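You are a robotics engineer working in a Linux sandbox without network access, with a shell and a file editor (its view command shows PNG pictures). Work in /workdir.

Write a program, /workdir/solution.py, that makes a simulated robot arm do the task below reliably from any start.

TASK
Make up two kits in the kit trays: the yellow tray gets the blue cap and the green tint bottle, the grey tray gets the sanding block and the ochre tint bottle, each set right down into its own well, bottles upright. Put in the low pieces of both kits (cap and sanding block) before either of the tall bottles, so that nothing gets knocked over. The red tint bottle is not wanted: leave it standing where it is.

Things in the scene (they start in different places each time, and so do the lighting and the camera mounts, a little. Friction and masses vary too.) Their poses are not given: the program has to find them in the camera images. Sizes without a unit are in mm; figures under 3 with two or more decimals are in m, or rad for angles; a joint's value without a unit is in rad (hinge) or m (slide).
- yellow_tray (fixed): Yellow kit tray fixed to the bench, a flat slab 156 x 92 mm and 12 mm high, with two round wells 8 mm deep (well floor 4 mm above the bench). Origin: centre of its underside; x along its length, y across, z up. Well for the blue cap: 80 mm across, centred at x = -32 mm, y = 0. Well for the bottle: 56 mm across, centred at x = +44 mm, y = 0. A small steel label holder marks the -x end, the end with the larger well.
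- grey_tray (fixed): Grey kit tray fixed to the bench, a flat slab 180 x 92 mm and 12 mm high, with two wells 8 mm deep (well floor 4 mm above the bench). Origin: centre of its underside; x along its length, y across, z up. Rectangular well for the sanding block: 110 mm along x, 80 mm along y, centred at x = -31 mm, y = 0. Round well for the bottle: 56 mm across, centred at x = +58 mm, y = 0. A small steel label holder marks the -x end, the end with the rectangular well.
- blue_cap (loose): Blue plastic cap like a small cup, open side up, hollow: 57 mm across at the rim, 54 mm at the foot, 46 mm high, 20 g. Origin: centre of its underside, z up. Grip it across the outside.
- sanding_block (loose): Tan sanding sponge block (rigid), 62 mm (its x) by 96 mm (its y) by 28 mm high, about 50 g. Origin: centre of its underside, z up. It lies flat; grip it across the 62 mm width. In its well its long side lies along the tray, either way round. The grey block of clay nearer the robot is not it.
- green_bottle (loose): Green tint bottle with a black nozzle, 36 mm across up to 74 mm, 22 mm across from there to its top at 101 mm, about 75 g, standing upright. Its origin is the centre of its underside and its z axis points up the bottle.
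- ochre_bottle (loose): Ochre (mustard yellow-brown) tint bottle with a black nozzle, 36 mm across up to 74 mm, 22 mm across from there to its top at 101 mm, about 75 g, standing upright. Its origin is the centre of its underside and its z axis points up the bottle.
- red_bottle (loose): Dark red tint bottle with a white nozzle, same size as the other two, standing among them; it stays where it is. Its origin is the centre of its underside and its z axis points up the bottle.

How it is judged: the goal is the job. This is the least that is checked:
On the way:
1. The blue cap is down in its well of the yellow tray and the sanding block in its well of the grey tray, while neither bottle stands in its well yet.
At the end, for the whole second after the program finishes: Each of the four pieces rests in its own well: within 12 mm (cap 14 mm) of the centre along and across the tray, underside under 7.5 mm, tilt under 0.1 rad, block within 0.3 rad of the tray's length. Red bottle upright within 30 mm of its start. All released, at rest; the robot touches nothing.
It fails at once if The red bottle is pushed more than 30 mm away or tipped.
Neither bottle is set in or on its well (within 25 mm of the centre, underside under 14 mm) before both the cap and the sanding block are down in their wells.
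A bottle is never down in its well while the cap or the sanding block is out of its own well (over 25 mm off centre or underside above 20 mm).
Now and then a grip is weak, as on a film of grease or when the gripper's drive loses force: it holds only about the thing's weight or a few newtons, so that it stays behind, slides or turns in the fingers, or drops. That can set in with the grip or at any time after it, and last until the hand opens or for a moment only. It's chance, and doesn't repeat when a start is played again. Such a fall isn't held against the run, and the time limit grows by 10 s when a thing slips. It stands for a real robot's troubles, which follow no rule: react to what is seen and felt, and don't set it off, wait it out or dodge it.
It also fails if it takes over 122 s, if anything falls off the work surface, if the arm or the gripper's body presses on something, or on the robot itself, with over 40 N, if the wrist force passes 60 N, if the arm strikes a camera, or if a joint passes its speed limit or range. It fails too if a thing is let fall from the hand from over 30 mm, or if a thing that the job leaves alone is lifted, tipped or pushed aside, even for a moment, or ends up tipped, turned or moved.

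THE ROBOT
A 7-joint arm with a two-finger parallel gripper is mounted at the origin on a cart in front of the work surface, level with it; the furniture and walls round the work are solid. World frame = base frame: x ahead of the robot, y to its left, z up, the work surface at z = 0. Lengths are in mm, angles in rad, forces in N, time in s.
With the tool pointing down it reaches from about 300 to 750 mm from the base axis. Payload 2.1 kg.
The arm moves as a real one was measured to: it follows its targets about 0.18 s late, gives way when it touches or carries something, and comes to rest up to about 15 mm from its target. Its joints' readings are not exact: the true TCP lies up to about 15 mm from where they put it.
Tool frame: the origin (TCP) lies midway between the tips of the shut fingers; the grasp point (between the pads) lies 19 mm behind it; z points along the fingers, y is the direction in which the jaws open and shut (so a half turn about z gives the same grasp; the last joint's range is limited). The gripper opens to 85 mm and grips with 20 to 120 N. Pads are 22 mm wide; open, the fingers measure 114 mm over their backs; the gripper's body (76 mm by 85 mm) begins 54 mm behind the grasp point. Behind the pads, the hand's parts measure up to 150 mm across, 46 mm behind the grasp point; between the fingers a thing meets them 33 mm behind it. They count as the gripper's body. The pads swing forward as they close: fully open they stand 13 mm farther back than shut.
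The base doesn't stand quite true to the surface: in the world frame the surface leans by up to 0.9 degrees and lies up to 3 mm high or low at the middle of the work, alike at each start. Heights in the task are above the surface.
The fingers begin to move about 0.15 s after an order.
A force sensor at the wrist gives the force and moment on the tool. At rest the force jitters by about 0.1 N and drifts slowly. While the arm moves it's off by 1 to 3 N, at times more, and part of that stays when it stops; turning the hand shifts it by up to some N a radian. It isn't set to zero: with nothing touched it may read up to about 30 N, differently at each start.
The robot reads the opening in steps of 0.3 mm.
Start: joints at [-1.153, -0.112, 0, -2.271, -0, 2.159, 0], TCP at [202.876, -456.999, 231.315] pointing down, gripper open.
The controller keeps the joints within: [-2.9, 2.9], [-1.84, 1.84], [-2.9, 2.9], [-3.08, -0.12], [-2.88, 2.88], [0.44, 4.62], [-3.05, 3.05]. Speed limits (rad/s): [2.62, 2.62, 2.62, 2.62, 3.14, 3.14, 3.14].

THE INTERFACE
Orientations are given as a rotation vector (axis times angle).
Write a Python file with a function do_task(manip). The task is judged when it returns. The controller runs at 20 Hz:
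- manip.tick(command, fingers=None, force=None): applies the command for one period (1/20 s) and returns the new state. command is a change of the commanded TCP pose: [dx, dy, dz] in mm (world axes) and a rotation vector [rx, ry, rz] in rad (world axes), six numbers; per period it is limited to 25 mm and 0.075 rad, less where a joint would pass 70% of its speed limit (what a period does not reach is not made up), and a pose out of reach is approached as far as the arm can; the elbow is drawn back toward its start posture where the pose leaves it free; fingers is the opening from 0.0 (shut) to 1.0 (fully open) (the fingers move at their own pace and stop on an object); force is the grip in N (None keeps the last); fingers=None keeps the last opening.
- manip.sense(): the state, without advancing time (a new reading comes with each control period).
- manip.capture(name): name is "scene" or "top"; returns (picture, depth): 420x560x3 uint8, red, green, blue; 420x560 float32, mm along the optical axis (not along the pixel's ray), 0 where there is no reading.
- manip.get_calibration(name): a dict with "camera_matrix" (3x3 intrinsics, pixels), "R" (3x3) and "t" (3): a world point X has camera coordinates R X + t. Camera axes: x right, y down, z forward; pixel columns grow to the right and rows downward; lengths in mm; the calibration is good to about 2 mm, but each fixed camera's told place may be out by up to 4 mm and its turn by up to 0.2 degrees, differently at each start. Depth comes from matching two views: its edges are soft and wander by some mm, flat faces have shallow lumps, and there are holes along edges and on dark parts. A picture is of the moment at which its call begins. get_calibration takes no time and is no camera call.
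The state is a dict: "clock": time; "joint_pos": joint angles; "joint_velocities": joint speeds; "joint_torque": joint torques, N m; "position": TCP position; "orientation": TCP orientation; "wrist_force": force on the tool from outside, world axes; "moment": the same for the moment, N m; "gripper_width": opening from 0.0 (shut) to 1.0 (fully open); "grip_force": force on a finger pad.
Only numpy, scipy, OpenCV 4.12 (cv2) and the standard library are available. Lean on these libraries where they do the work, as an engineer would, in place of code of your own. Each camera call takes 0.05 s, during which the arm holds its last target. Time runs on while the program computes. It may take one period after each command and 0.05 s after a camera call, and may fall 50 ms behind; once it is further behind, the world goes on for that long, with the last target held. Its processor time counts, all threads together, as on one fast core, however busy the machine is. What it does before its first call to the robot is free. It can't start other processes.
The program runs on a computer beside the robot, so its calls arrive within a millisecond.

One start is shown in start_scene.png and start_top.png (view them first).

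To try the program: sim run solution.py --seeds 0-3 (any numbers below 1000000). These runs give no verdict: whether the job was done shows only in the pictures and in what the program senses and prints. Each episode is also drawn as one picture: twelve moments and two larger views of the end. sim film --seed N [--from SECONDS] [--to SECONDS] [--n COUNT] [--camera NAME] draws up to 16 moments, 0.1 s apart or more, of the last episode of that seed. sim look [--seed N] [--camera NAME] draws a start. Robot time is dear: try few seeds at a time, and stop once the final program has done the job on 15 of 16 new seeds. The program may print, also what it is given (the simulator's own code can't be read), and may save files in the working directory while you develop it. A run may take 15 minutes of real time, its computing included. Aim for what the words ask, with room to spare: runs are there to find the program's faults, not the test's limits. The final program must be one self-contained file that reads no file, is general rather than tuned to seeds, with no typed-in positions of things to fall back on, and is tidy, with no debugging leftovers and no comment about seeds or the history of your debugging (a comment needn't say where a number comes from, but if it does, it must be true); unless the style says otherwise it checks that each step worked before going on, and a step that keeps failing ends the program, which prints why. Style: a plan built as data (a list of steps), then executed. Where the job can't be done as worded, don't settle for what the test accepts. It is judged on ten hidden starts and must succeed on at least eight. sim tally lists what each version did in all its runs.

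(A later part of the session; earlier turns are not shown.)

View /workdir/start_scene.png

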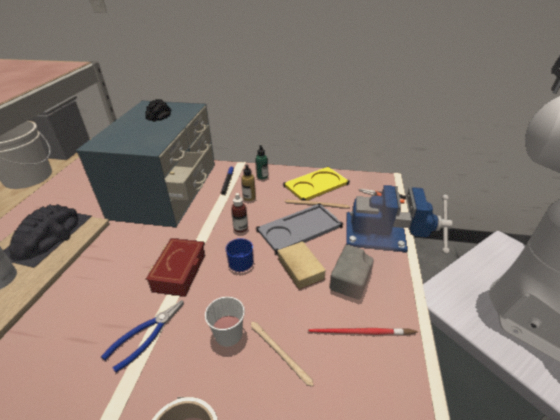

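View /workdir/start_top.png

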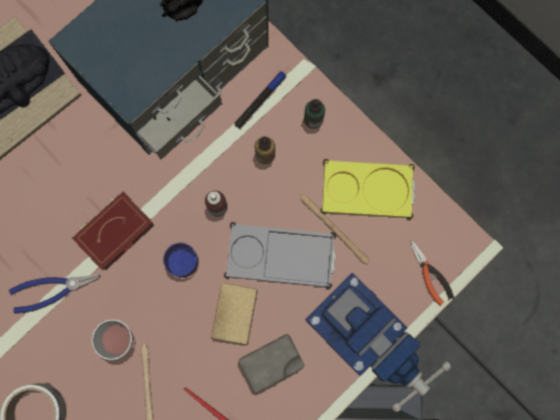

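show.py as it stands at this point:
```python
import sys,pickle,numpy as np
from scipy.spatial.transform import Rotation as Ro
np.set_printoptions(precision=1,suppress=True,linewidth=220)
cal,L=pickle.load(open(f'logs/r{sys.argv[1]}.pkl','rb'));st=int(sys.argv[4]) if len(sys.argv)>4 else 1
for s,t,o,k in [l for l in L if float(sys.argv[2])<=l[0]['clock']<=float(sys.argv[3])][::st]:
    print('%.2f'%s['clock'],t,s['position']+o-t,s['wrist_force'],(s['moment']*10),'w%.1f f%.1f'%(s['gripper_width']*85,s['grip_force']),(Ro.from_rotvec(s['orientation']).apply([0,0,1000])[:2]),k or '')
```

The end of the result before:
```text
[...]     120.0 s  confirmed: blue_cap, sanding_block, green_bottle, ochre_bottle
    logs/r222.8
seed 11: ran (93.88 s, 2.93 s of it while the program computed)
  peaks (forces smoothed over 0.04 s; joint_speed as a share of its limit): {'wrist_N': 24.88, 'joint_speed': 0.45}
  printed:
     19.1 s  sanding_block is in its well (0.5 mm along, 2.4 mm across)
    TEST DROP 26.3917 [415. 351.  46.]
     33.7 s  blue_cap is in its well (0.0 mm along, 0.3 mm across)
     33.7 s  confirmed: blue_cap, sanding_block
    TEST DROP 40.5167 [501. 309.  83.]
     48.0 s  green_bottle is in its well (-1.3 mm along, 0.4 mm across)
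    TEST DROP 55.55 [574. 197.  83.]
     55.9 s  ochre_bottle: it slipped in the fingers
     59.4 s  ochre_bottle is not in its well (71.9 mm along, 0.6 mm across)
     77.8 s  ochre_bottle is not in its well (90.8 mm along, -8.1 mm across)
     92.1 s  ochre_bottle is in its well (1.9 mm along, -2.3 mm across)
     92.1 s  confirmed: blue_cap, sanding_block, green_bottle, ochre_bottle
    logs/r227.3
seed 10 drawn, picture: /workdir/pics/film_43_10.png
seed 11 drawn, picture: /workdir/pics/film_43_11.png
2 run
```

```bash
cd /workdir; python3 show.py 234.4 9 13.5 2;echo; python3 show.py 234.4 21 25 2; echo; python3 show.py 222.8 28.3 33 3; echo;  python3 show.py 222.8 78 106 7|cut -c1-150; sim film --seed 10 --from 70.5 --to 107 --n 16 --camera scene; sim tally
```

```text
9.01 [414.5 382.7   7. ] [-2.2 -2.2  0.6] [0.6 0.7 7.7] [ 1.4  1.1 -0.2] w85.1 f0.0 [-3.7 -3.8] 
9.11 [414.5 382.7   7. ] [-1.9 -1.8  0.8] [0.7 0.5 7.8] [ 1.3  1.1 -0.1] w85.1 f0.0 [-3.1 -3.3] 
9.21 [414.5 382.7   7. ] [-1.4 -1.1  1.3] [0.3 0.6 7.4] [ 1.4  1.1 -0.1] w85.1 f0.0 [-2.1 -2.5] 
9.31 [414.5 382.7   7. ] [-0.8 -0.6  1.7] [0.2 0.8 7.5] [ 1.4  1.1 -0.1] w85.1 f0.0 [-1.1 -1.8] 
9.41 [414.5 382.7   7. ] [-0.5 -0.5  1.7] [0.4 0.8 7.7] [ 1.4  1.1 -0.1] w85.1 f0.0 [-0.8 -1.7] {'fingers': 0.0, 'force': 45.0}
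9.51 [414.5 382.7   7. ] [-0.5 -0.6  1.3] [-0.   1.1  7.6] [ 1.4  1.1 -0.1] w85.1 f0.0 [-1.  -1.9] {'fingers': 0.0, 'force': 45.0}
9.61 [414.5 382.7   7. ] [-0.5 -0.6  0.8] [0.2 0.9 7.5] [ 1.3  1.2 -0.2] w73.0 f0.0 [-1.3 -2.1] {'fingers': 0.0, 'force': 45.0}
9.71 [414.5 382.7   7. ] [-0.1 -0.2  1. ] [0.1 0.4 8.8] [ 1.   1.2 -0.1] w60.6 f51.6 [-0.5 -1.3] {'fingers': 0.0, 'force': 45.0}
9.81 [414.5 382.7   7. ] [0.9 0.8 1.9] [0.7 0.6 7.6] [ 1.4  1.  -0. ] w60.6 f51.4 [1.1 0.5] {'fingers': 0.0, 'force': 45.0}
9.91 [414.5 382.7   9. ] [ 0.5  0.4 -1. ] [-0.2  0.2 10. ] [ 1.2  2.6 -0.1] w60.6 f51.8 [-0.1 -0.5] 
10.01 [414.5 382.7  14.3] [ 0.5  0.4 -6.4] [0.5 0.7 7.8] [ 1.1  1.  -0.2] w61.4 f9.2 [-0.4 -0.4] 
10.11 [414.5 382.7  22.1] [  0.6   0.7 -14.1] [-0.1  0.7  7.2] [ 1.2  1.3 -0.1] w61.7 f7.2 [-0.4  0.3] 
10.21 [414.5 382.7  31.5] [  1.5   1.7 -22.2] [0.2 0.5 6.5] [ 1.3  1.2 -0.1] w61.7 f7.1 [1.  2.7] 
10.31 [414.5 382.7  41.5] [  2.8   2.7 -28. ] [0.6 0.9 6.3] [ 1.4  1.1 -0.1] w61.7 f7.1 [4.2 6.1] 
10.41 [414.5 382.7  51.3] [  3.8   3.2 -29.4] [0.4 1.3 6.5] [ 1.3  1.2 -0.1] w61.7 f7.1 [5.9 7. ] 
10.51 [414.5 382.7  60. ] [  4.6   3.4 -26.5] [0.3 0.7 6.8] [ 1.3  1.2 -0. ] w61.7 f7.1 [7.3 6.7] 
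10.61 [414.5 382.7  66.7] [  5.    3.6 -20.8] [0.7 1.2 7.8] [ 1.2  1.3 -0.1] w61.7 f7.1 [8.6 6.2] 
10.71 [414.5 382.7  70.5] [  4.9   3.7 -13.8] [0.4 0.5 7.7] [ 1.2  1.2 -0.1] w61.7 f7.1 [9.5 5.6] 
10.81 [419.2 386.5  60.9] [-0.2 -0.   3.3] [0.1 0.6 7.7] [ 1.2  1.2 -0.1] w61.7 f7.1 [9.7 5. ] 
10.91 [419.2 386.5  60.9] [-0.1  0.2  5.6] [0.1 0.3 7.3] [ 1.3  1.4 -0.2] w61.7 f7.1 [11.1  5.1] 
11.01 [419.2 386.5  60.9] [-0.8 -0.7  3.2] [0.4 1.2 7.1] [ 1.4  1.2 -0.3] w61.7 f7.1 [8.5 1.7] 
11.11 [419.2 386.5  60.9] [-1.3 -1.5  0.2] [0.3 0.8 6.6] [ 1.3  1.2 -0.2] w61.7 f7.1 [ 6.2 -1. ] 
11.21 [419.2 386.5  60.9] [-1.4 -1.8 -2. ] [0.2 0.9 6.8] [ 1.3  1.2 -0.2] w61.7 f7.1 [ 5.5 -2.2] 
11.31 [419.2 386.5  58.7] [-1.4 -1.9 -0.5] [0.2 0.8 6.9] [ 1.3  1.2 -0.2] w61.7 f7.1 [ 5.4 -2.5] 
11.41 [419.2 386.5  55.7] [-1.4 -1.6  2.5] [0.5 0.8 7. ] [ 1.3  1.2 -0.2] w61.7 f7.1 [ 5.9 -1.9] 
11.51 [419.2 386.5  52.7] [-1.2 -1.2  5.4] [0.3 0.8 7.2] [ 1.3  1.2 -0.1] w61.7 f7.1 [ 6.8 -0.9] 
11.61 [419.2 386.5  49.7] [-1.1 -0.8  7.6] [0.6 0.4 7.3] [ 1.4  1.3 -0.1] w61.7 f7.1 [7.4 0. ] 
11.71 [419.2 386.5  46.7] [-0.9 -0.6  8.7] [0.2 0.5 7.3] [ 1.3  1.2 -0.1] w61.7 f7.1 [7.7 0.8] 
11.81 [419.2 386.5  43.7] [-0.8 -0.6  8.5] [0.4 0.3 7.7] [ 1.3  1.3 -0.2] w61.7 f7.1 [7.8 1.5] 
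11.91 [419.2 386.5  40.7] [-0.7 -0.6  7.4] [0.4 0.2 7.2] [ 1.3  1.3 -0.1] w61.7 f7.1 [7.4 1.8] 
12.01 [419.2 386.5  37.7] [-0.7 -0.7  6.3] [0.2 0.6 6.9] [ 1.3  1.3 -0.2] w61.7 f7.1 [7.  2.1] 
12.11 [419.2 386.5  34.7] [-0.8 -0.7  5.9] [0.3 0.8 7. ] [ 1.3  1.3 -0.1] w61.7 f7.1 [6.7 2.4] 
12.21 [419.2 386.5  31.7] [-0.7 -0.6  6.4] [0.4 0.8 7.6] [ 1.2  1.3 -0.1] w65.3 f0.0 [6.8 2.8] 
12.31 [419.2 386.5  28.7] [-0.6 -0.4  7.7] [0.6 0.8 8. ] [ 1.3  1.3 -0.1] w65.6 f0.0 [7.5 3.6] 
12.41 [419.2 386.5  25.7] [-0.4 -0.2  9. ] [0.4 0.1 7.6] [ 1.3  1.2 -0.1] w60.0 f0.0 [8.2 4.4] 
12.51 [419.2 386.5  22.7] [-0.4 -0.1  9.5] [0.4 0.5 7.8] [ 1.2  1.3 -0.1] w45.1 f0.0 [8.5 5. ] 
12.61 [419.2 386.5  19.7] [-0.5 -0.2  8.8] [0.3 0.6 7.6] [ 1.3  1.1 -0.1] w30.1 f0.0 [8.4 5.3] 
12.71 [419.2 386.5  16.7] [ 1.   1.7 11.8] [-0.1 -0.2 13.5] [-1.2  2.2 -0.1] w15.2 f3.0 [12.8  9.9] 
12.81 [420.2 388.1  28.5] [ 0.9 -0.3 -0. ] [0.6 0.3 9.1] [ 0.5  1.2 -0.1] w0.8 f0.7 [14.1 10.2] {'fingers': 0.4612990770078523, 'force': None}
12.91 [420.2 388.1  28.5] [ 1.2 -0.2  0.1] [0.7 1.2 8.8] [ 1.6  1.  -0.1] w5.9 f0.6 [14.2 11.2] {'fingers': 0.4612990770078523, 'force': None}
13.01 [420.2 388.1  28.5] [1.  0.4 0.2] [0.5 0.5 7.7] [ 1.2  1.3 -0.2] w20.8 f0.0 [13.9 11.9] {'fingers': 0.4612990770078523, 'force': None}
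13.11 [420.2 388.1  28.5] [ 0.6  0.4 -0.2] [0.4 0.7 7.5] [ 1.2  1.3 -0.1] w35.5 f0.0 [13.2 11.6] {'fingers': 0.4612990770078523, 'force': None}
13.21 [420.2 388.1  28.5] [ 0.5  0.3 -0.6] [0.2 0.7 7.2] [ 1.   1.3 -0.1] w39.2 f0.0 [12.7 11.2] {'fingers': 0.4612990770078523, 'force': None}
13.31 [420.7 388.3  28.3] [-0.  -0.  -0.6] [0.6 0.8 7.4] [ 1.2  1.4 -0.2] w39.2 f0.0 [12.4 11. ] 
13.41 [420.7 388.3  32.4] [ 0.  -0.1 -4.7] [0.4 0.5 7.5] [ 1.1  1.3 -0.2] w39.2 f0.0 [12.1 11.1] 

21.04 [419.1 382.2   7. ] [0.9 0.7 1.4] [0.  0.6 7.8] [ 1.4  1.1 -0. ] w85.1 f0.0 [-4.2 -2.5] 
21.14 [419.1 382.2   7. ] [1.  0.8 1.2] [0.3 0.4 7.8] [ 1.5  1.  -0.1] w85.1 f0.0 [-3.1 -2.7] 
21.24 [419.1 382.2   7. ] [1.1 0.8 0.8] [0.3 0.5 7.7] [ 1.4  1.  -0.1] w85.1 f0.0 [-2.3 -3. ] 
21.34 [419.1 382.2   7. ] [1.3 0.7 0.3] [0.1 0.7 7.7] [ 1.4  1.  -0.1] w85.1 f0.0 [-1.5 -3.3] 
21.44 [419.1 382.2   7. ] [ 1.4  0.6 -0.1] [0.3 0.6 7.5] [ 1.4  1.  -0.1] w85.1 f0.0 [-0.9 -3.8] {'fingers': 0.0, 'force': 45.0}
21.54 [419.1 382.2   7. ] [ 1.5  0.6 -0.3] [0.4 0.6 7.5] [ 1.4  1.1 -0.1] w79.4 f0.0 [-0.3 -4.1] {'fingers': 0.0, 'force': 45.0}
21.64 [419.1 382.2   7. ] [ 1.5  0.6 -0.3] [0.3 0.6 7.3] [ 1.4  1.  -0.1] w65.9 f0.0 [ 0.2 -4.5] {'fingers': 0.0, 'force': 45.0}
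21.74 [419.1 382.2   7. ] [2.3 1.3 1.2] [0.6 0.9 8.3] [ 1.8  0.8 -0.1] w60.6 f52.0 [ 2.9 -2.9] {'fingers': 0.0, 'force': 45.0}
21.84 [419.1 382.2   7.5] [ 1.9  0.9 -0.3] [0.1 0.7 7.9] [ 1.5  1.3 -0.1] w60.6 f52.1 [ 2.1 -4.3] 
21.94 [419.1 382.2  11.3] [ 2.   0.9 -4.1] [0.  0.5 8.2] [ 2.1  1.1 -0. ] w61.4 f20.9 [ 2.5 -4.6] 
22.04 [419.1 382.2  18. ] [  1.9   0.9 -10.8] [0.2 0.5 8. ] [ 1.8  0.8 -0.1] w61.4 f16.4 [ 2.7 -5. ] 
22.14 [419.1 382.2  26.7] [  2.1   1.1 -19. ] [0.  0.3 6.8] [ 1.3  1.3 -0.1] w61.4 f16.1 [ 3.6 -4.6] 
22.24 [419.1 382.2  36.5] [  3.2   2.2 -25.9] [-0.   0.4  6.8] [ 1.5  1.2 -0. ] w61.4 f16.1 [ 7.5 -1.7] 
22.34 [419.1 382.2  46.5] [  4.5   3.3 -29.1] [0.4 0.5 6.1] [ 1.5  1.2 -0.1] w61.4 f16.1 [11.3  0.6] 
22.44 [419.1 382.2  55.9] [  5.4   3.8 -27.9] [0.9 0.9 6.7] [ 1.5  1.1 -0.2] w61.4 f16.1 [13.5  0.6] 
22.54 [419.1 382.2  63.7] [  6.1   3.9 -23.5] [0.2 1.2 6.3] [ 1.4  1.2 -0.2] w61.4 f16.1 [15.2 -0. ] 
22.64 [419.1 382.2  69. ] [  6.4   3.8 -17.2] [0.9 0.4 7.1] [ 1.4  1.1 -0. ] w61.4 f16.1 [16.6 -1. ] 
22.74 [419.1 382.2  71. ] [  6.4   3.5 -10.1] [0.2 0.1 7.7] [ 1.5  1.2 -0. ] w61.4 f16.1 [17.4 -2.1] 
22.84 [425.5 385.8  60.9] [-0.2 -0.1  5.3] [ 0.  -0.   8.2] [ 0.9  1.7 -0.1] w61.4 f16.1 [18.2 -2.6] 
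22.94 [425.5 385.8  60.9] [-0.6 -0.4  4.4] [0.4 0.6 7.5] [ 1.4  1.3 -0.1] w61.4 f16.1 [17.9 -4.7] 
23.04 [425.5 385.8  60.9] [-1.6 -1.   1.4] [0.2 0.8 6.7] [ 1.5  1.3 -0.2] w61.4 f16.1 [15.2 -8.1] 
23.14 [425.5 385.8  60.9] [-2.  -1.4 -1.3] [0.3 0.7 7.1] [ 1.5  1.2 -0.1] w61.4 f16.1 [13.9 -9.7] 
23.24 [425.5 385.8  60.2] [-1.9 -1.7 -2.1] [0.4 0.6 7. ] [ 1.5  1.2 -0.2] w61.4 f16.1 [ 13.6 -10.3] 
23.34 [425.5 385.8  57.2] [-1.6 -1.8  0.8] [0.5 0.5 6.9] [ 1.6  1.2 -0.1] w61.4 f16.1 [ 14.1 -10.2] 
23.44 [425.5 385.8  54.2] [-1.3 -1.7  3.9] [0.3 0.6 7.1] [ 1.5  1.2 -0.1] w61.4 f16.1 [15.  -9.6] 
23.54 [425.5 385.8  51.2] [-1.1 -1.3  6.5] [0.2 0.2 7.2] [ 1.5  1.1 -0.1] w61.4 f16.1 [16.  -8.8] 
23.64 [425.5 385.8  48.2] [-1.  -1.   8.1] [0.1 0.5 7.2] [ 1.5  1.3 -0.1] w61.4 f16.1 [16.6 -8.2] 
23.74 [425.5 385.8  45.2] [-1.  -0.7  8.6] [0.4 0.8 7.5] [ 1.6  1.2 -0.1] w61.4 f16.1 [17.1 -7.6] 
23.84 [425.5 385.8  42.2] [-1.  -0.6  7.9] [0.5 0.2 6.8] [ 1.6  1.3 -0.1] w61.4 f16.1 [17.1 -7.3] 
23.94 [425.5 385.8  39.2] [-0.9 -0.7  6.8] [0.4 0.3 7.3] [ 1.6  1.3 -0.1] w61.4 f16.1 [16.9 -7.1] 
24.04 [425.5 385.8  36.2] [-0.8 -0.8  6. ] [0.3 0.4 6.7] [ 1.5  1.2 -0.1] w61.4 f16.1 [16.7 -7.1] 
24.14 [425.5 385.8  33.2] [-0.8 -0.9  6. ] [0.2 0.4 7.1] [ 1.4  1.3 -0.1] w61.4 f16.1 [16.6 -6.9] 
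24.24 [425.5 385.8  30.2] [-0.8 -0.8  6.7] [0.1 0.7 6.8] [ 1.5  1.2 -0.1] w61.4 f16.1 [16.9 -6.6] 
24.34 [425.5 385.8  27.2] [-0.8 -0.7  7.7] [0.2 0.6 7.3] [ 1.5  1.2 -0.1] w61.4 f16.1 [17.2 -6.1] 
24.44 [425.5 385.8  24.2] [-0.8 -0.6  8.4] [0.5 0.7 7.1] [ 1.5  1.2 -0.1] w61.4 f16.1 [17.5 -5.6] 
24.54 [425.5 385.8  21.2] [-0.8 -0.5  8.5] [0.3 0.5 7.4] [1.5 1.2 0. ] w61.4 f16.1 [17.7 -5.3] 
24.64 [425.5 385.8  18.2] [-0.9 -0.6  7.9] [-0.   0.5  7.2] [ 1.5  1.3 -0.1] w61.4 f16.1 [17.7 -5. ] 
24.74 [425.5 385.8  15.2] [-1.  -0.8  7.2] [0.1 0.6 6.5] [ 1.5  1.2 -0.1] w61.4 f16.1 [17.5 -4.9] 
24.84 [425.5 385.8  12.2] [-1.  -1.   6.7] [0.1 0.4 7.4] [ 1.5  1.3 -0.1] w61.4 f16.1 [17.2 -4.9] 
24.94 [425.5 385.8   9.2] [-0.8 -0.8  6.9] [0.2 0.6 7.2] [ 1.5  1.3 -0.2] w61.4 f16.1 [17.2 -4.7] 

28.31 [337.5 288.9  51. ] [-5.2 16.1 -2.4] [ 2.8 15.8  9.2] [-5.8  2.3 -0. ] w55.2 f32.0 [15.  -3.2] 
28.46 [350.  273.6  51. ] [-11.4  23.2  -2.3] [ 3.2 15.8  9.2] [-5.7  2.4 -0.1] w55.2 f32.0 [14.6 -6.8] 
28.61 [364.6 255.8  51. ] [-15.4  27.2  -2.4] [ 3.3 15.6  8.5] [-5.5  2.4 -0.1] w55.2 f32.0 [ 14.5 -10.3] 
28.76 [379.9 237.   51. ] [-17.2  27.4  -2.5] [ 2.6 15.   8.6] [-5.9  2.2 -0.1] w55.2 f32.0 [ 13.5 -12. ] {'fingers': 0.0}
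28.91 [394.9 218.8  51. ] [-18.8  25.8  -2.4] [-2.  22.5 24.2] [22.5 20.4 -0.2] w54.1 f32.7 [ 12.3 -11.7] 
29.06 [408.2 202.5  51. ] [-20.9  24.5  -0.6] [ 3.2 15.1  7.8] [-5.8  1.8 -0.1] w54.1 f32.4 [12.2 -9.4] 
29.21 [418.6 189.7  51. ] [-21.5  18.9  -0.5] [ 2.5 14.7  8.8] [-6.4  2.  -0.1] w55.8 f5.6 [10.8 -9.4] 
29.36 [424.9 182.   51. ] [-18.8  13.5   1.3] [ 2.8 14.9  9.1] [-6.3  1.8 -0.1] w55.8 f4.7 [10.8 -7.6] 
29.51 [426.3 180.4  50.2] [-12.6   7.7   4.9] [ 3.7 15.4  9.2] [-6.4  1.8 -0. ] w55.8 f4.7 [11.6 -5. ] 
29.66 [426.3 180.4  45.2] [-8.9  4.7 10.4] [ 3.  15.1  9.2] [-6.3  1.7 -0. ] w55.8 f4.7 [11.4 -3.5] 
29.81 [426.3 180.4  40. ] [-9.   3.1 11.5] [ 2.8 15.3  9.4] [-6.1  1.8 -0. ] w55.8 f4.7 [ 3.9 -5.6] 
29.96 [426.3 180.4  35.3] [-9.2  1.5 10.5] [ 2.8 15.5  8.9] [-6.1  1.8 -0. ] w55.8 f4.7 [-5.  -8.9] 
30.11 [426.3 180.4  35.1] [-7.5  0.5  5.4] [ 2.8 15.7  9.2] [-5.3  2.1  0. ] w55.8 f4.8 [ -7.7 -10. ] 
30.26 [426.3 180.4  35.1] [-4.4  1.8  5.5] [ 3.8 15.4  9.1] [-5.3  0.6  0. ] w54.4 f32.6 [-4.2 -7.3] 
30.41 [426.3 180.4  35.1] [-3.2  1.7  4.6] [ 1.8 13.7 13.1] [-13.3   3.3  -0.5] w54.4 f32.9 [-4.5 -6.4] 
30.56 [426.3 180.4  35.1] [-2.9  1.6  4.7] [ 0.2 15.2 14.5] [-7.2 10.1 -0.2] w54.4 f33.2 [-4.5 -5.1] 
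30.71 [426.3 180.4  35.1] [-2.9  1.5  4.7] [-0.4 15.5 15.4] [-6.4 11.2 -0.2] w54.4 f33.3 [-5.  -4.1] 
30.86 [426.3 180.4  35.1] [-2.9  1.5  4.7] [-0.8 15.5 16.3] [-6.  12.4 -0.2] w54.4 f33.4 [-5.4 -3.2] 
31.01 [426.3 180.4  35.1] [-2.8  1.4  4.7] [-1.1 16.  17.3] [-5.5 13.2 -0.3] w54.4 f33.5 [-5.8 -2.4] 
31.16 [426.3 180.4  35.1] [-2.8  1.4  4.7] [-1.6 16.  18.1] [-5.1 14.8 -0.3] w54.4 f33.5 [-5.9 -1.7] 
31.31 [426.3 180.4  35.1] [-2.7  1.4  4.7] [-2.3 16.  19.2] [-5.  16.8 -0.2] w54.4 f33.7 [-5.8 -1. ] 
31.46 [426.3 180.4  35.1] [-2.6  1.4  4.7] [-2.9 16.2 20.5] [-4.9 18.7 -0.2] w54.4 f33.8 [-5.7 -0.4] 
31.71 [426.3 180.4  35.1] [-3.4  2.5  5.1] [-3.9 16.4 22. ] [-3.8 21.5 -0.2] w54.4 f34.0 [-5.7  0.3] 
31.86 [426.3 180.4  35.1] [-3.3  2.5  5.2] [-4.5 16.7 23.3] [-3.1 23.8 -0.2] w54.4 f34.1 [-5.8  1.3] 
32.01 [426.3 180.4  35.1] [-3.3  2.5  5.1] [-5.1 16.7 24.4] [-2.8 25.8 -0.1] w54.4 f34.2 [-5.7  1.8] 
32.16 [426.3 180.4  35.1] [-3.2  2.4  5.1] [-5.8 16.7 25.3] [-2.2 27.6 -0.1] w54.4 f34.3 [-5.7  2.2] 
32.31 [426.3 180.4  35.1] [-3.1  2.5  5.1] [-6.5 16.8 26.5] [-1.8 29.6  0.1] w54.4 f34.5 [-5.6  2.7] 
32.46 [426.3 180.4  35.1] [-3.   2.5  5.1] [-7.1 17.  27.6] [-1.2 31.6 -0.1] w54.4 f34.6 [-5.4  3.1] 
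32.61 [426.3 180.4  35.1] [-3.   2.4  5.1] [-8.1 17.2 28.9] [-0.7 33.4 -0. ] w54.4 f34.7 [-5.4  3.4] 
32.76 [426.3 180.4  35.1] [-2.9  2.5  5.1] [-8.6 17.3 29.9] [-0.4 35.2  0.1] w54.4 f34.8 [-5.3  3.8] 
32.91 [426.3 180.4  32.5] [-2.8  2.5  7.6] [-9.6 17.  32.4] [-0.6 38.3  0.1] w54.4 f35.1 [-5.2  4.2] 

78.01 [555.1 218.9  50. ] [-0.1 -1.2  1.2] [ 2.9 15.5  9.2] [-1.2  2.7 -5. ] w70.1 f0.0 [-7.5  0.3] 
78.36 [555.1 218.9  39.5] [-0.3 -0.4  9.6] [ 2.9 15.7  9.4] [-1.3  2.6 -5.1] w70.1 f0.0 [-8.2 -0.4] 
78.71 [555.1 218.9  18.5] [-0.4  0.  13.6] [ 3.1 15.3  9.6] [-1.3  2.7 -5.1] w70.1 f0.0 [-7.2  0. ] 
79.06 [555.1 218.9   9. ] [-0.3 -0.   5.4] [ 3.1 15.1  8.9] [-1.2  2.7 -5.1] w70.1 f0.0 [-6.5  0.3] 
79.41 [555.1 218.9   9. ] [0.7 0.4 1.5] [ 3.2 15.3  9. ] [-1.3  2.6 -5. ] w70.1 f0.0 [-4.1  0.6] 
79.76 [555.1 218.9   9. ] [0.9 0.4 0.1] [ 3.1 15.5  9.2] [-1.3  2.7 -5.1] w49.6 f0.0 [-3.   0.3] {'fingers': 0.0, 'force': 45.0}
80.11 [555.1 218.9  16.3] [ 1.5  0.5 -6.9] [ 2.7 15.7 10. ] [-1.7  3.6 -5.1] w34.4 f44.9 [-1.6  0.4] 
80.46 [555.1 218.9  43. ] [  5.4   2.2 -21.9] [ 3.3 14.8  8.6] [-1.3  2.8 -5.1] w34.4 f44.8 [9.5 4. ] 
80.81 [557.1 217.   43. ] [ 4.6  4.4 -2.5] [ 3.2 15.3  9.1] [-1.3  3.  -5.2] w34.4 f44.8 [11.9  3.6] 
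81.16 [561.9 212.4  43. ] [-0.4  5.3 -2.9] [ 3.6 15.2  8.8] [-1.6  3.4 -5.5] w34.4 f44.8 [ 9.9 -5.5] 
81.51 [568.2 206.3  43. ] [-4.6  3.3 -1.6] [ 3.  15.7  8.9] [-2.6  3.6 -5.6] w34.4 f44.8 [ 7.  -5.7] 
81.86 [574.5 200.2  43. ] [-8.1  3.5  1.6] [ 2.6 15.1  9. ] [-3.7  3.8 -5.1] w34.4 f44.8 [ 6.1 -4.4] 
82.21 [579.4 195.6  43. ] [-6.4  1.7  5.5] [ 2.9 14.6  9.1] [-4.8  3.5 -3.8] w34.4 f44.8 [ 7.6 -4.6] 
82.56 [581.3 193.7  43. ] [-3.   1.2  1.2] [ 3.  14.9  9. ] [-5.4  3.2 -2.9] w34.4 f44.8 [ 5.  -2.2] 
82.91 [581.3 193.7  32. ] [-0.9  1.2  7.4] [ 3.3 15.9  8.8] [-5.5  2.9 -2.4] w34.4 f44.8 [ 0.4 -1.3] 
83.26 [581.3 193.7  23.6] [-1.3 -2.8  5.9] [ 3.2 15.3  8.6] [-5.8  2.7 -2.3] w34.4 f44.8 [-11.5  -5.3] 
83.71 [581.3 193.7  23.6] [0.6 0.  0.1] [ 2.7 15.2  8.1] [-5.2  2.5 -2.3] w34.4 f44.8 [ -7.3 -11.7] 
84.06 [581.3 193.7  18.3] [ 0.7 -1.3  4.1] [ 2.8 15.2  8.5] [-5.5  2.6 -2.3] w34.4 f44.8 [ -3.8 -12.9] 
84.41 [581.3 193.7  12. ] [0.3 0.9 4.4] [ 2.9 15.3  8.8] [-5.4  2.8 -2.3] w34.4 f44.8 [-3.3 -9. ] 
84.76 [581.3 193.7   5.7] [ 0.7 -0.3  4.4] [ 3.  15.2  8.5] [-5.6  2.8 -2.4] w34.4 f44.8 [-2.7 -6.8] 
85.11 [582.9 194.3   8.9] [ 0.2  0.2 -0.1] [ 2.  14.6 13.8] [-6.5  5.7 -2.3] w34.4 f45.2 [ 1.6 -4.2] {'fingers': 0.6866386554621848, 'force': None}
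85.46 [582.9 194.3   8.9] [-0.3  0.4 -1.1] [ 3.  15.5  9.2] [-5.5  2.9 -2.3] w58.3 f0.0 [ 1.3 -7.1] {'fingers': 0.6866386554621848, 'force': None}
85.81 [582.6 194.7  35.1] [  1.3   0.9 -25.6] [ 3.2 15.3  8.2] [-5.5  3.1 -2.4] w58.3 f0.0 [ 4.9 -7.6] 
86.16 [582.6 194.7  60.6] [  6.1   1.5 -18.4] [ 3.3 15.5  9.6] [-5.5  3.  -2.3] w58.3 f0.0 [16.5 -5.5] 
86.51 [582.6 194.7 128.6] [  3.4   0.5 -46.3] [ 2.7 15.5  8.6] [-5.5  3.1 -2.3] w58.3 f0.0 [11.  -9.3] 
86.86 [582.6 194.7 165. ] [ -0.6  -0.9 -16.1] [ 3.2 15.  10. ] [-5.5  3.1 -2.4] w58.3 f0.0 [ 13.4 -11.3] {'fingers': 1.0}
87.21 [553.4 144.  165. ] [25.8 38.7 -7.9] [ 3.7 16.2  9.7] [-4.3  2.4 -2.4] w85.1 f0.0 [  5.  -14.4] 
87.56 [492.6  38.6 165. ] [48.  58.6 -6. ] [ 3.4 15.9  8.7] [-4.8  2.4 -2.3] w85.1 f0.0 [-23.4 -22.7] 
87.91 [440.5 -51.8 165. ] [34.6 40.6 -2.1] [ 2.8 15.1  9. ] [-6.1  3.  -2.6] w85.1 f0.0 [-26.7  -6.6] 
88.59 [430. -70. 165.] [ 1.9 13.6 -1. ] [ 3.  15.   9.3] [-5.6  3.  -2.6] w85.1 f0.0 [-10.4  16.3] {'fingers': 0.8235294117647058}
88.94 [454.4 -23.2 149.1] [-14.1 -26.3  12.2] [ 3.1 14.4  8.4] [-6.3  3.6 -2.7] w70.1 f0.0 [30.3  8.7] 
89.29 [506.1  76.3 115.4] [-29.1 -50.4  26. ] [ 2.7 15.6  9.6] [-5.3  6.  -3.1] w70.1 f0.0 [206.9  13.8] 
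89.64 [553.3 167.1  84.6] [-40.6 -48.3  20.6] [ 2.8 15.5  9. ] [-3.6  8.6 -3. ] w70.1 f0.0 [376.3  21.1] 
89.99 [566.5 192.4  71.9] [-28.5 -27.5  13.3] [ 3.5 15.9  8.6] [-3.4  9.3 -3.3] w70.1 f0.0 [466.9  31. ] 
90.34 [566.5 192.4  50. ] [-24.2 -22.4  11.6] [ 2.9 15.1  9.6] [-3.8 10.3 -3.9] w70.1 f0.0 [495.2  36.9] 
90.69 [566.5 192.4  50. ] [-11.  -11.5   2.8] [ 3.2 16.1  8.8] [-2.9 10.3 -3.6] w70.1 f0.0 [532.6  32.5] 
91.04 [566.5 192.4  50. ] [ 0.2 -9.   5.9] [ 3.5 15.   9. ] [-3.2 10.4 -3.5] w70.1 f0.0 [558.5  28.5] 
91.39 [566.5 192.4  50. ] [ 0.9 -4.7 -1.5] [ 3.2 14.9  9.3] [-3.3 10.7 -3.4] w70.1 f0.0 [557.9  34.1] 
91.74 [566.5 192.4  50. ] [ 1.4 -0.6  0.4] [ 3.2 15.3  8.8] [-3.3 10.5 -3.4] w70.1 f0.0 [558.1  37.7] 
92.09 [566.5 192.4  50. ] [-0.8 -0.1 -0.1] [ 3.1 15.4  9.3] [-3.3 10.7 -3.5] w70.1 f0.0 [553.1  37.1] 
92.44 [566.5 192.4  39.5] [ 0.2 -0.1  9.1] [ 3.6 15.2  9. ] [-3.2 10.1 -3.3] w70.1 f0.0 [550.1  37.3] 
92.79 [566.5 192.4  18.5] [-5.  -0.  18.6] [ 3.2 15.2  9.7] [-3.5 10.3 -3.5] w70.1 f0.0 [534.6  38.6] 
93.14 [566.5 192.4  10.5] [-9.4 -3.1  5.9] [ 3.2 14.9  8.6] [-3.5 10.5 -3.5] w70.1 f0.0 [526.2  39.2] 
93.49 [566.5 192.4  10.5] [-6.7 -2.1  2.9] [ 3.3 15.4  8.9] [-3.5 10.1 -3.5] w70.1 f0.0 [530.2  41.1] 
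93.84 [566.5 192.4  10.5] [-3.2 -0.8  2.3] [ 3.1 15.2  9.2] [-3.5 10.2 -3.5] w70.1 f0.0 [533.5  41.8] 
94.19 [566.5 192.4  10.5] [-1.4 -8.4  2.2] [-10.9   6.5  25.3] [-28.4  22.6 -19.2] w42.3 f7.9 [535.6  32. ] {'fingers': 0.0, 'force': 45.0}
94.54 [566.5 192.4  14.6] [  0.1 -11.2  -0.5] [-2.1 10.5 17.2] [-16.5  11.8 -11.3] w34.1 f50.2 [539.2  30.8] 
94.89 [566.5 192.4  44.5] [  3.   -0.8 -25.1] [ 3.1 15.1  8.5] [-3.2 11.4 -3.3] w34.1 f47.0 [547.9  42.3] 
95.24 [566.5 192.4  74.3] [ 11.8   7.2 -20.1] [ 3.8 15.6  8.9] [-3.3 11.  -3.3] w34.1 f47.0 [558.   45.9] 
95.59 [566.5 192.5  78.4] [ 9.2  5.6 -3.8] [ 3.4 15.2  8.8] [-3.3 11.  -3.3] w34.1 f47.0 [552.4  41. ] 
95.94 [566.5 192.6  78.4] [ 0.4  1.  -6.9] [ 3.4 15.   8.5] [-3.5 10.7 -3.5] w34.1 f46.9 [509.6  30.6] 
96.29 [566.6 192.9  78.4] [-5.8 -2.6 -4. ] [ 2.4 15.2  8.4] [-3.9  9.5 -3.7] w34.1 f46.9 [408.9  43.5] 
96.64 [566.6 193.2  78.4] [-3.3 -2.7  1.9] [ 3.  15.2  8.3] [-4.7  7.2 -3.8] w34.1 f46.9 [265.9  72.6] 
96.99 [566.7 193.6  78.4] [-5.6 -2.4  8.7] [ 2.9 15.2  8.2] [-5.9  4.6 -3.7] w34.1 f46.9 [ 88.  122.9] 
97.34 [566.8 194.   78.4] [-4.5 -3.3  4.4] [ 3.2 15.7  9.2] [-7.8  1.7 -3.5] w34.1 f46.9 [-105.   189.5] 
97.69 [566.8 194.4  78.4] [-1.7 -1.7  0.4] [ 3.5 15.2  8.6] [-9.5 -1.  -3. ] w34.1 f46.9 [-283.1  277.6] 
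98.04 [566.9 194.7  78.4] [ 0.2  0.4 -1.7] [ 3.4 15.5  9.3] [-11.3  -3.3  -2.8] w34.1 f46.9 [-426.8  371.4] 
98.39 [566.9 195.   78.4] [ 0.6  0.2 -0.9] [ 2.6 15.6  8.9] [-13.1  -5.1  -2.4] w34.1 f46.9 [-528.4  453.9] 
98.74 [567.  195.1  78.4] [ 1.   0.7 -1.5] [ 3.2 15.3  8.6] [-14.1  -6.2  -1.9] w34.1 f46.9 [-588.9  511.4] 
99.09 [567.  195.2  76.2] [2.2 0.8 1.9] [ 3.2 15.1  8.8] [-14.8  -6.7  -1.7] w34.1 f47.0 [-611.5  544.3] 
99.44 [567.  195.2  63.9] [ 1.   3.1 10.3] [ 2.5 15.6  8.5] [-14.9  -6.7  -1.7] w34.1 f47.0 [-615.7  562. ] 
99.79 [567.  195.2  57.9] [0.  1.  3.5] [ 3.  15.4  8.9] [-15.3  -7.   -1.6] w34.1 f47.0 [-622.1  564.8] 
100.14 [567.  195.2  56.3] [1.1 0.7 2.3] [ 2.8 15.3  9. ] [-15.   -6.9  -1.6] w34.1 f47.0 [-626.1  558.5] 
100.49 [567.  195.2  50. ] [-0.7 -0.5  5. ] [ 2.9 15.4  9.1] [-15.   -7.   -1.6] w34.1 f47.0 [-631.5  553.1] 
100.84 [567.  195.2  43.7] [-0.6  0.1  4.6] [ 3.  15.2  9.3] [-14.9  -7.1  -1.5] w34.1 f47.0 [-634.7  552. ] 
101.19 [567.  195.2  37.4] [-0.6 -0.5  5.2] [ 3.  15.1  8.8] [-14.8  -7.2  -1.5] w34.1 f47.0 [-636.7  551.5] 
101.54 [567.  195.2  31.9] [-0.5  0.4  6.2] [ 2.5 15.  11.7] [-12.1  -2.4  -0.3] w34.1 f47.2 [-638.3  552.7] 
101.89 [567.1 195.9  38. ] [0.4 0.1 0.2] [ 2.4 15.2 10.7] [-12.5  -3.1  -0.8] w34.1 f47.1 [-636.6  556.5] {'fingers': 0.6833248381319741, 'force': Non
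102.24 [568.8 195.3  35.7] [-0.6  0.5 -0.7] [ 2.7 15.2  9.3] [-14.2  -6.3  -1.5] w58.0 f0.0 [-636.6  557.5] 
102.59 [589.4 177.2  53. ] [-12.4  12.8 -11.5] [ 2.5 15.6  8.8] [-14.1  -6.3  -1.6] w58.0 f0.0 [-633.5  558.7] 
102.94 [596.8 170.7  66.7] [-6.4  5.  -7.1] [ 3.1 15.4  9.6] [-14.1  -6.3  -1.3] w58.0 f0.0 [-646.   549.2] 
103.29 [596.8 170.7 107.5] [  3.    1.  -35.6] [ 2.9 15.8  8.2] [-14.5  -6.5  -1.6] w58.0 f0.0 [-626.5  565.1] 
103.64 [596.8 170.7 130. ] [  7.4  -3.9 -21.3] [ 2.8 15.6  9.8] [-13.9  -5.9  -1.7] w58.0 f0.0 [-617.1  555.1] 
103.99 [596.8 170.7 165. ] [  2.4   0.7 -23.9] [ 2.8 15.5  8.9] [-13.8  -6.1  -1.6] w58.0 f0.0 [-629.7  551.6] 
104.34 [589.1 159.5 165. ] [ 5.5  8.7 -2.3] [ 2.9 15.5  9.6] [-13.9  -6.1  -1.4] w83.9 f0.0 [-634.3  546. ] 
104.69 [564.4 123.9 165. ] [23.6 31.   2. ] [ 3.3 16.3  9. ] [-13.1  -6.1  -2.1] w85.1 f0.0 [-616.1  516.8] 
105.04 [529.7  73.8 165. ] [41.5 35.4  7.9] [ 2.8 15.3  8.5] [-11.8  -5.   -2.4] w85.1 f0.0 [-543.5  404.4] 
105.39 [491.9  19.3 165. ] [46.4 35.5 14.5] [ 4.3 16.2  9.5] [-9.3 -3.  -2.6] w85.1 f0.0 [-421.6  258.4] 
105.74 [458.1 -29.4 165. ] [23.4 31.9 -4. ] [ 2.8 14.9  8.8] [-7.7 -1.  -2.5] w85.1 f0.0 [-304.5  134.5] 
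picture: /workdir/pics/part_2_10.png
version 1, grab.py: 8 runs, on seeds 0-7; peak wrist force 0 N, highest fall 0 mm, largest shift of a thing to be left alone 0 mm
version 2, probe.py: 2 runs, on seeds 1-2; peak wrist force 2 N, highest fall 0 mm, largest shift of a thing to be left alone 0 mm
version 3, probe.py: 3 runs, on seeds 1-3; peak wrist force 2 N, highest fall 0 mm, largest shift of a thing to be left alone 0 mm
version 4, grab.py: 16 runs, on seeds 8-23; peak wrist force 0 N, highest fall 0 mm, largest shift of a thing to be left alone 0 mm
version 5, probe2.py: 2 runs, on seeds 1-2; peak wrist force 12 N, highest fall 0 mm, largest shift of a thing to be left alone 0 mm
version 6, dev.py: 2 runs, on seeds 0-1; peak wrist force 10 N, highest fall 0 mm, largest shift of a thing to be left alone 0 mm
version 7, dev.py: 4 runs, on seeds 2-5; peak wrist force 11 N, highest fall 0 mm, largest shift of a thing to be left alone 0 mm
version 8, drop1.py: 2 runs, on seeds 6-7; peak wrist force 11 N, highest fall 103 mm, largest shift of a thing to be left alone 0 mm
version 9, drop1.py: 2 runs, on seeds 8-9; peak wrist force 8 N, highest fall 31 mm, largest shift of a thing to be left alone 0 mm
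version 10, drop2.py: 2 runs, on seeds 10-11; peak wrist force 30 N, highest fall 13 mm, largest shift of a thing to be left alone 0 mm
The program as it stands hasn't run.
```

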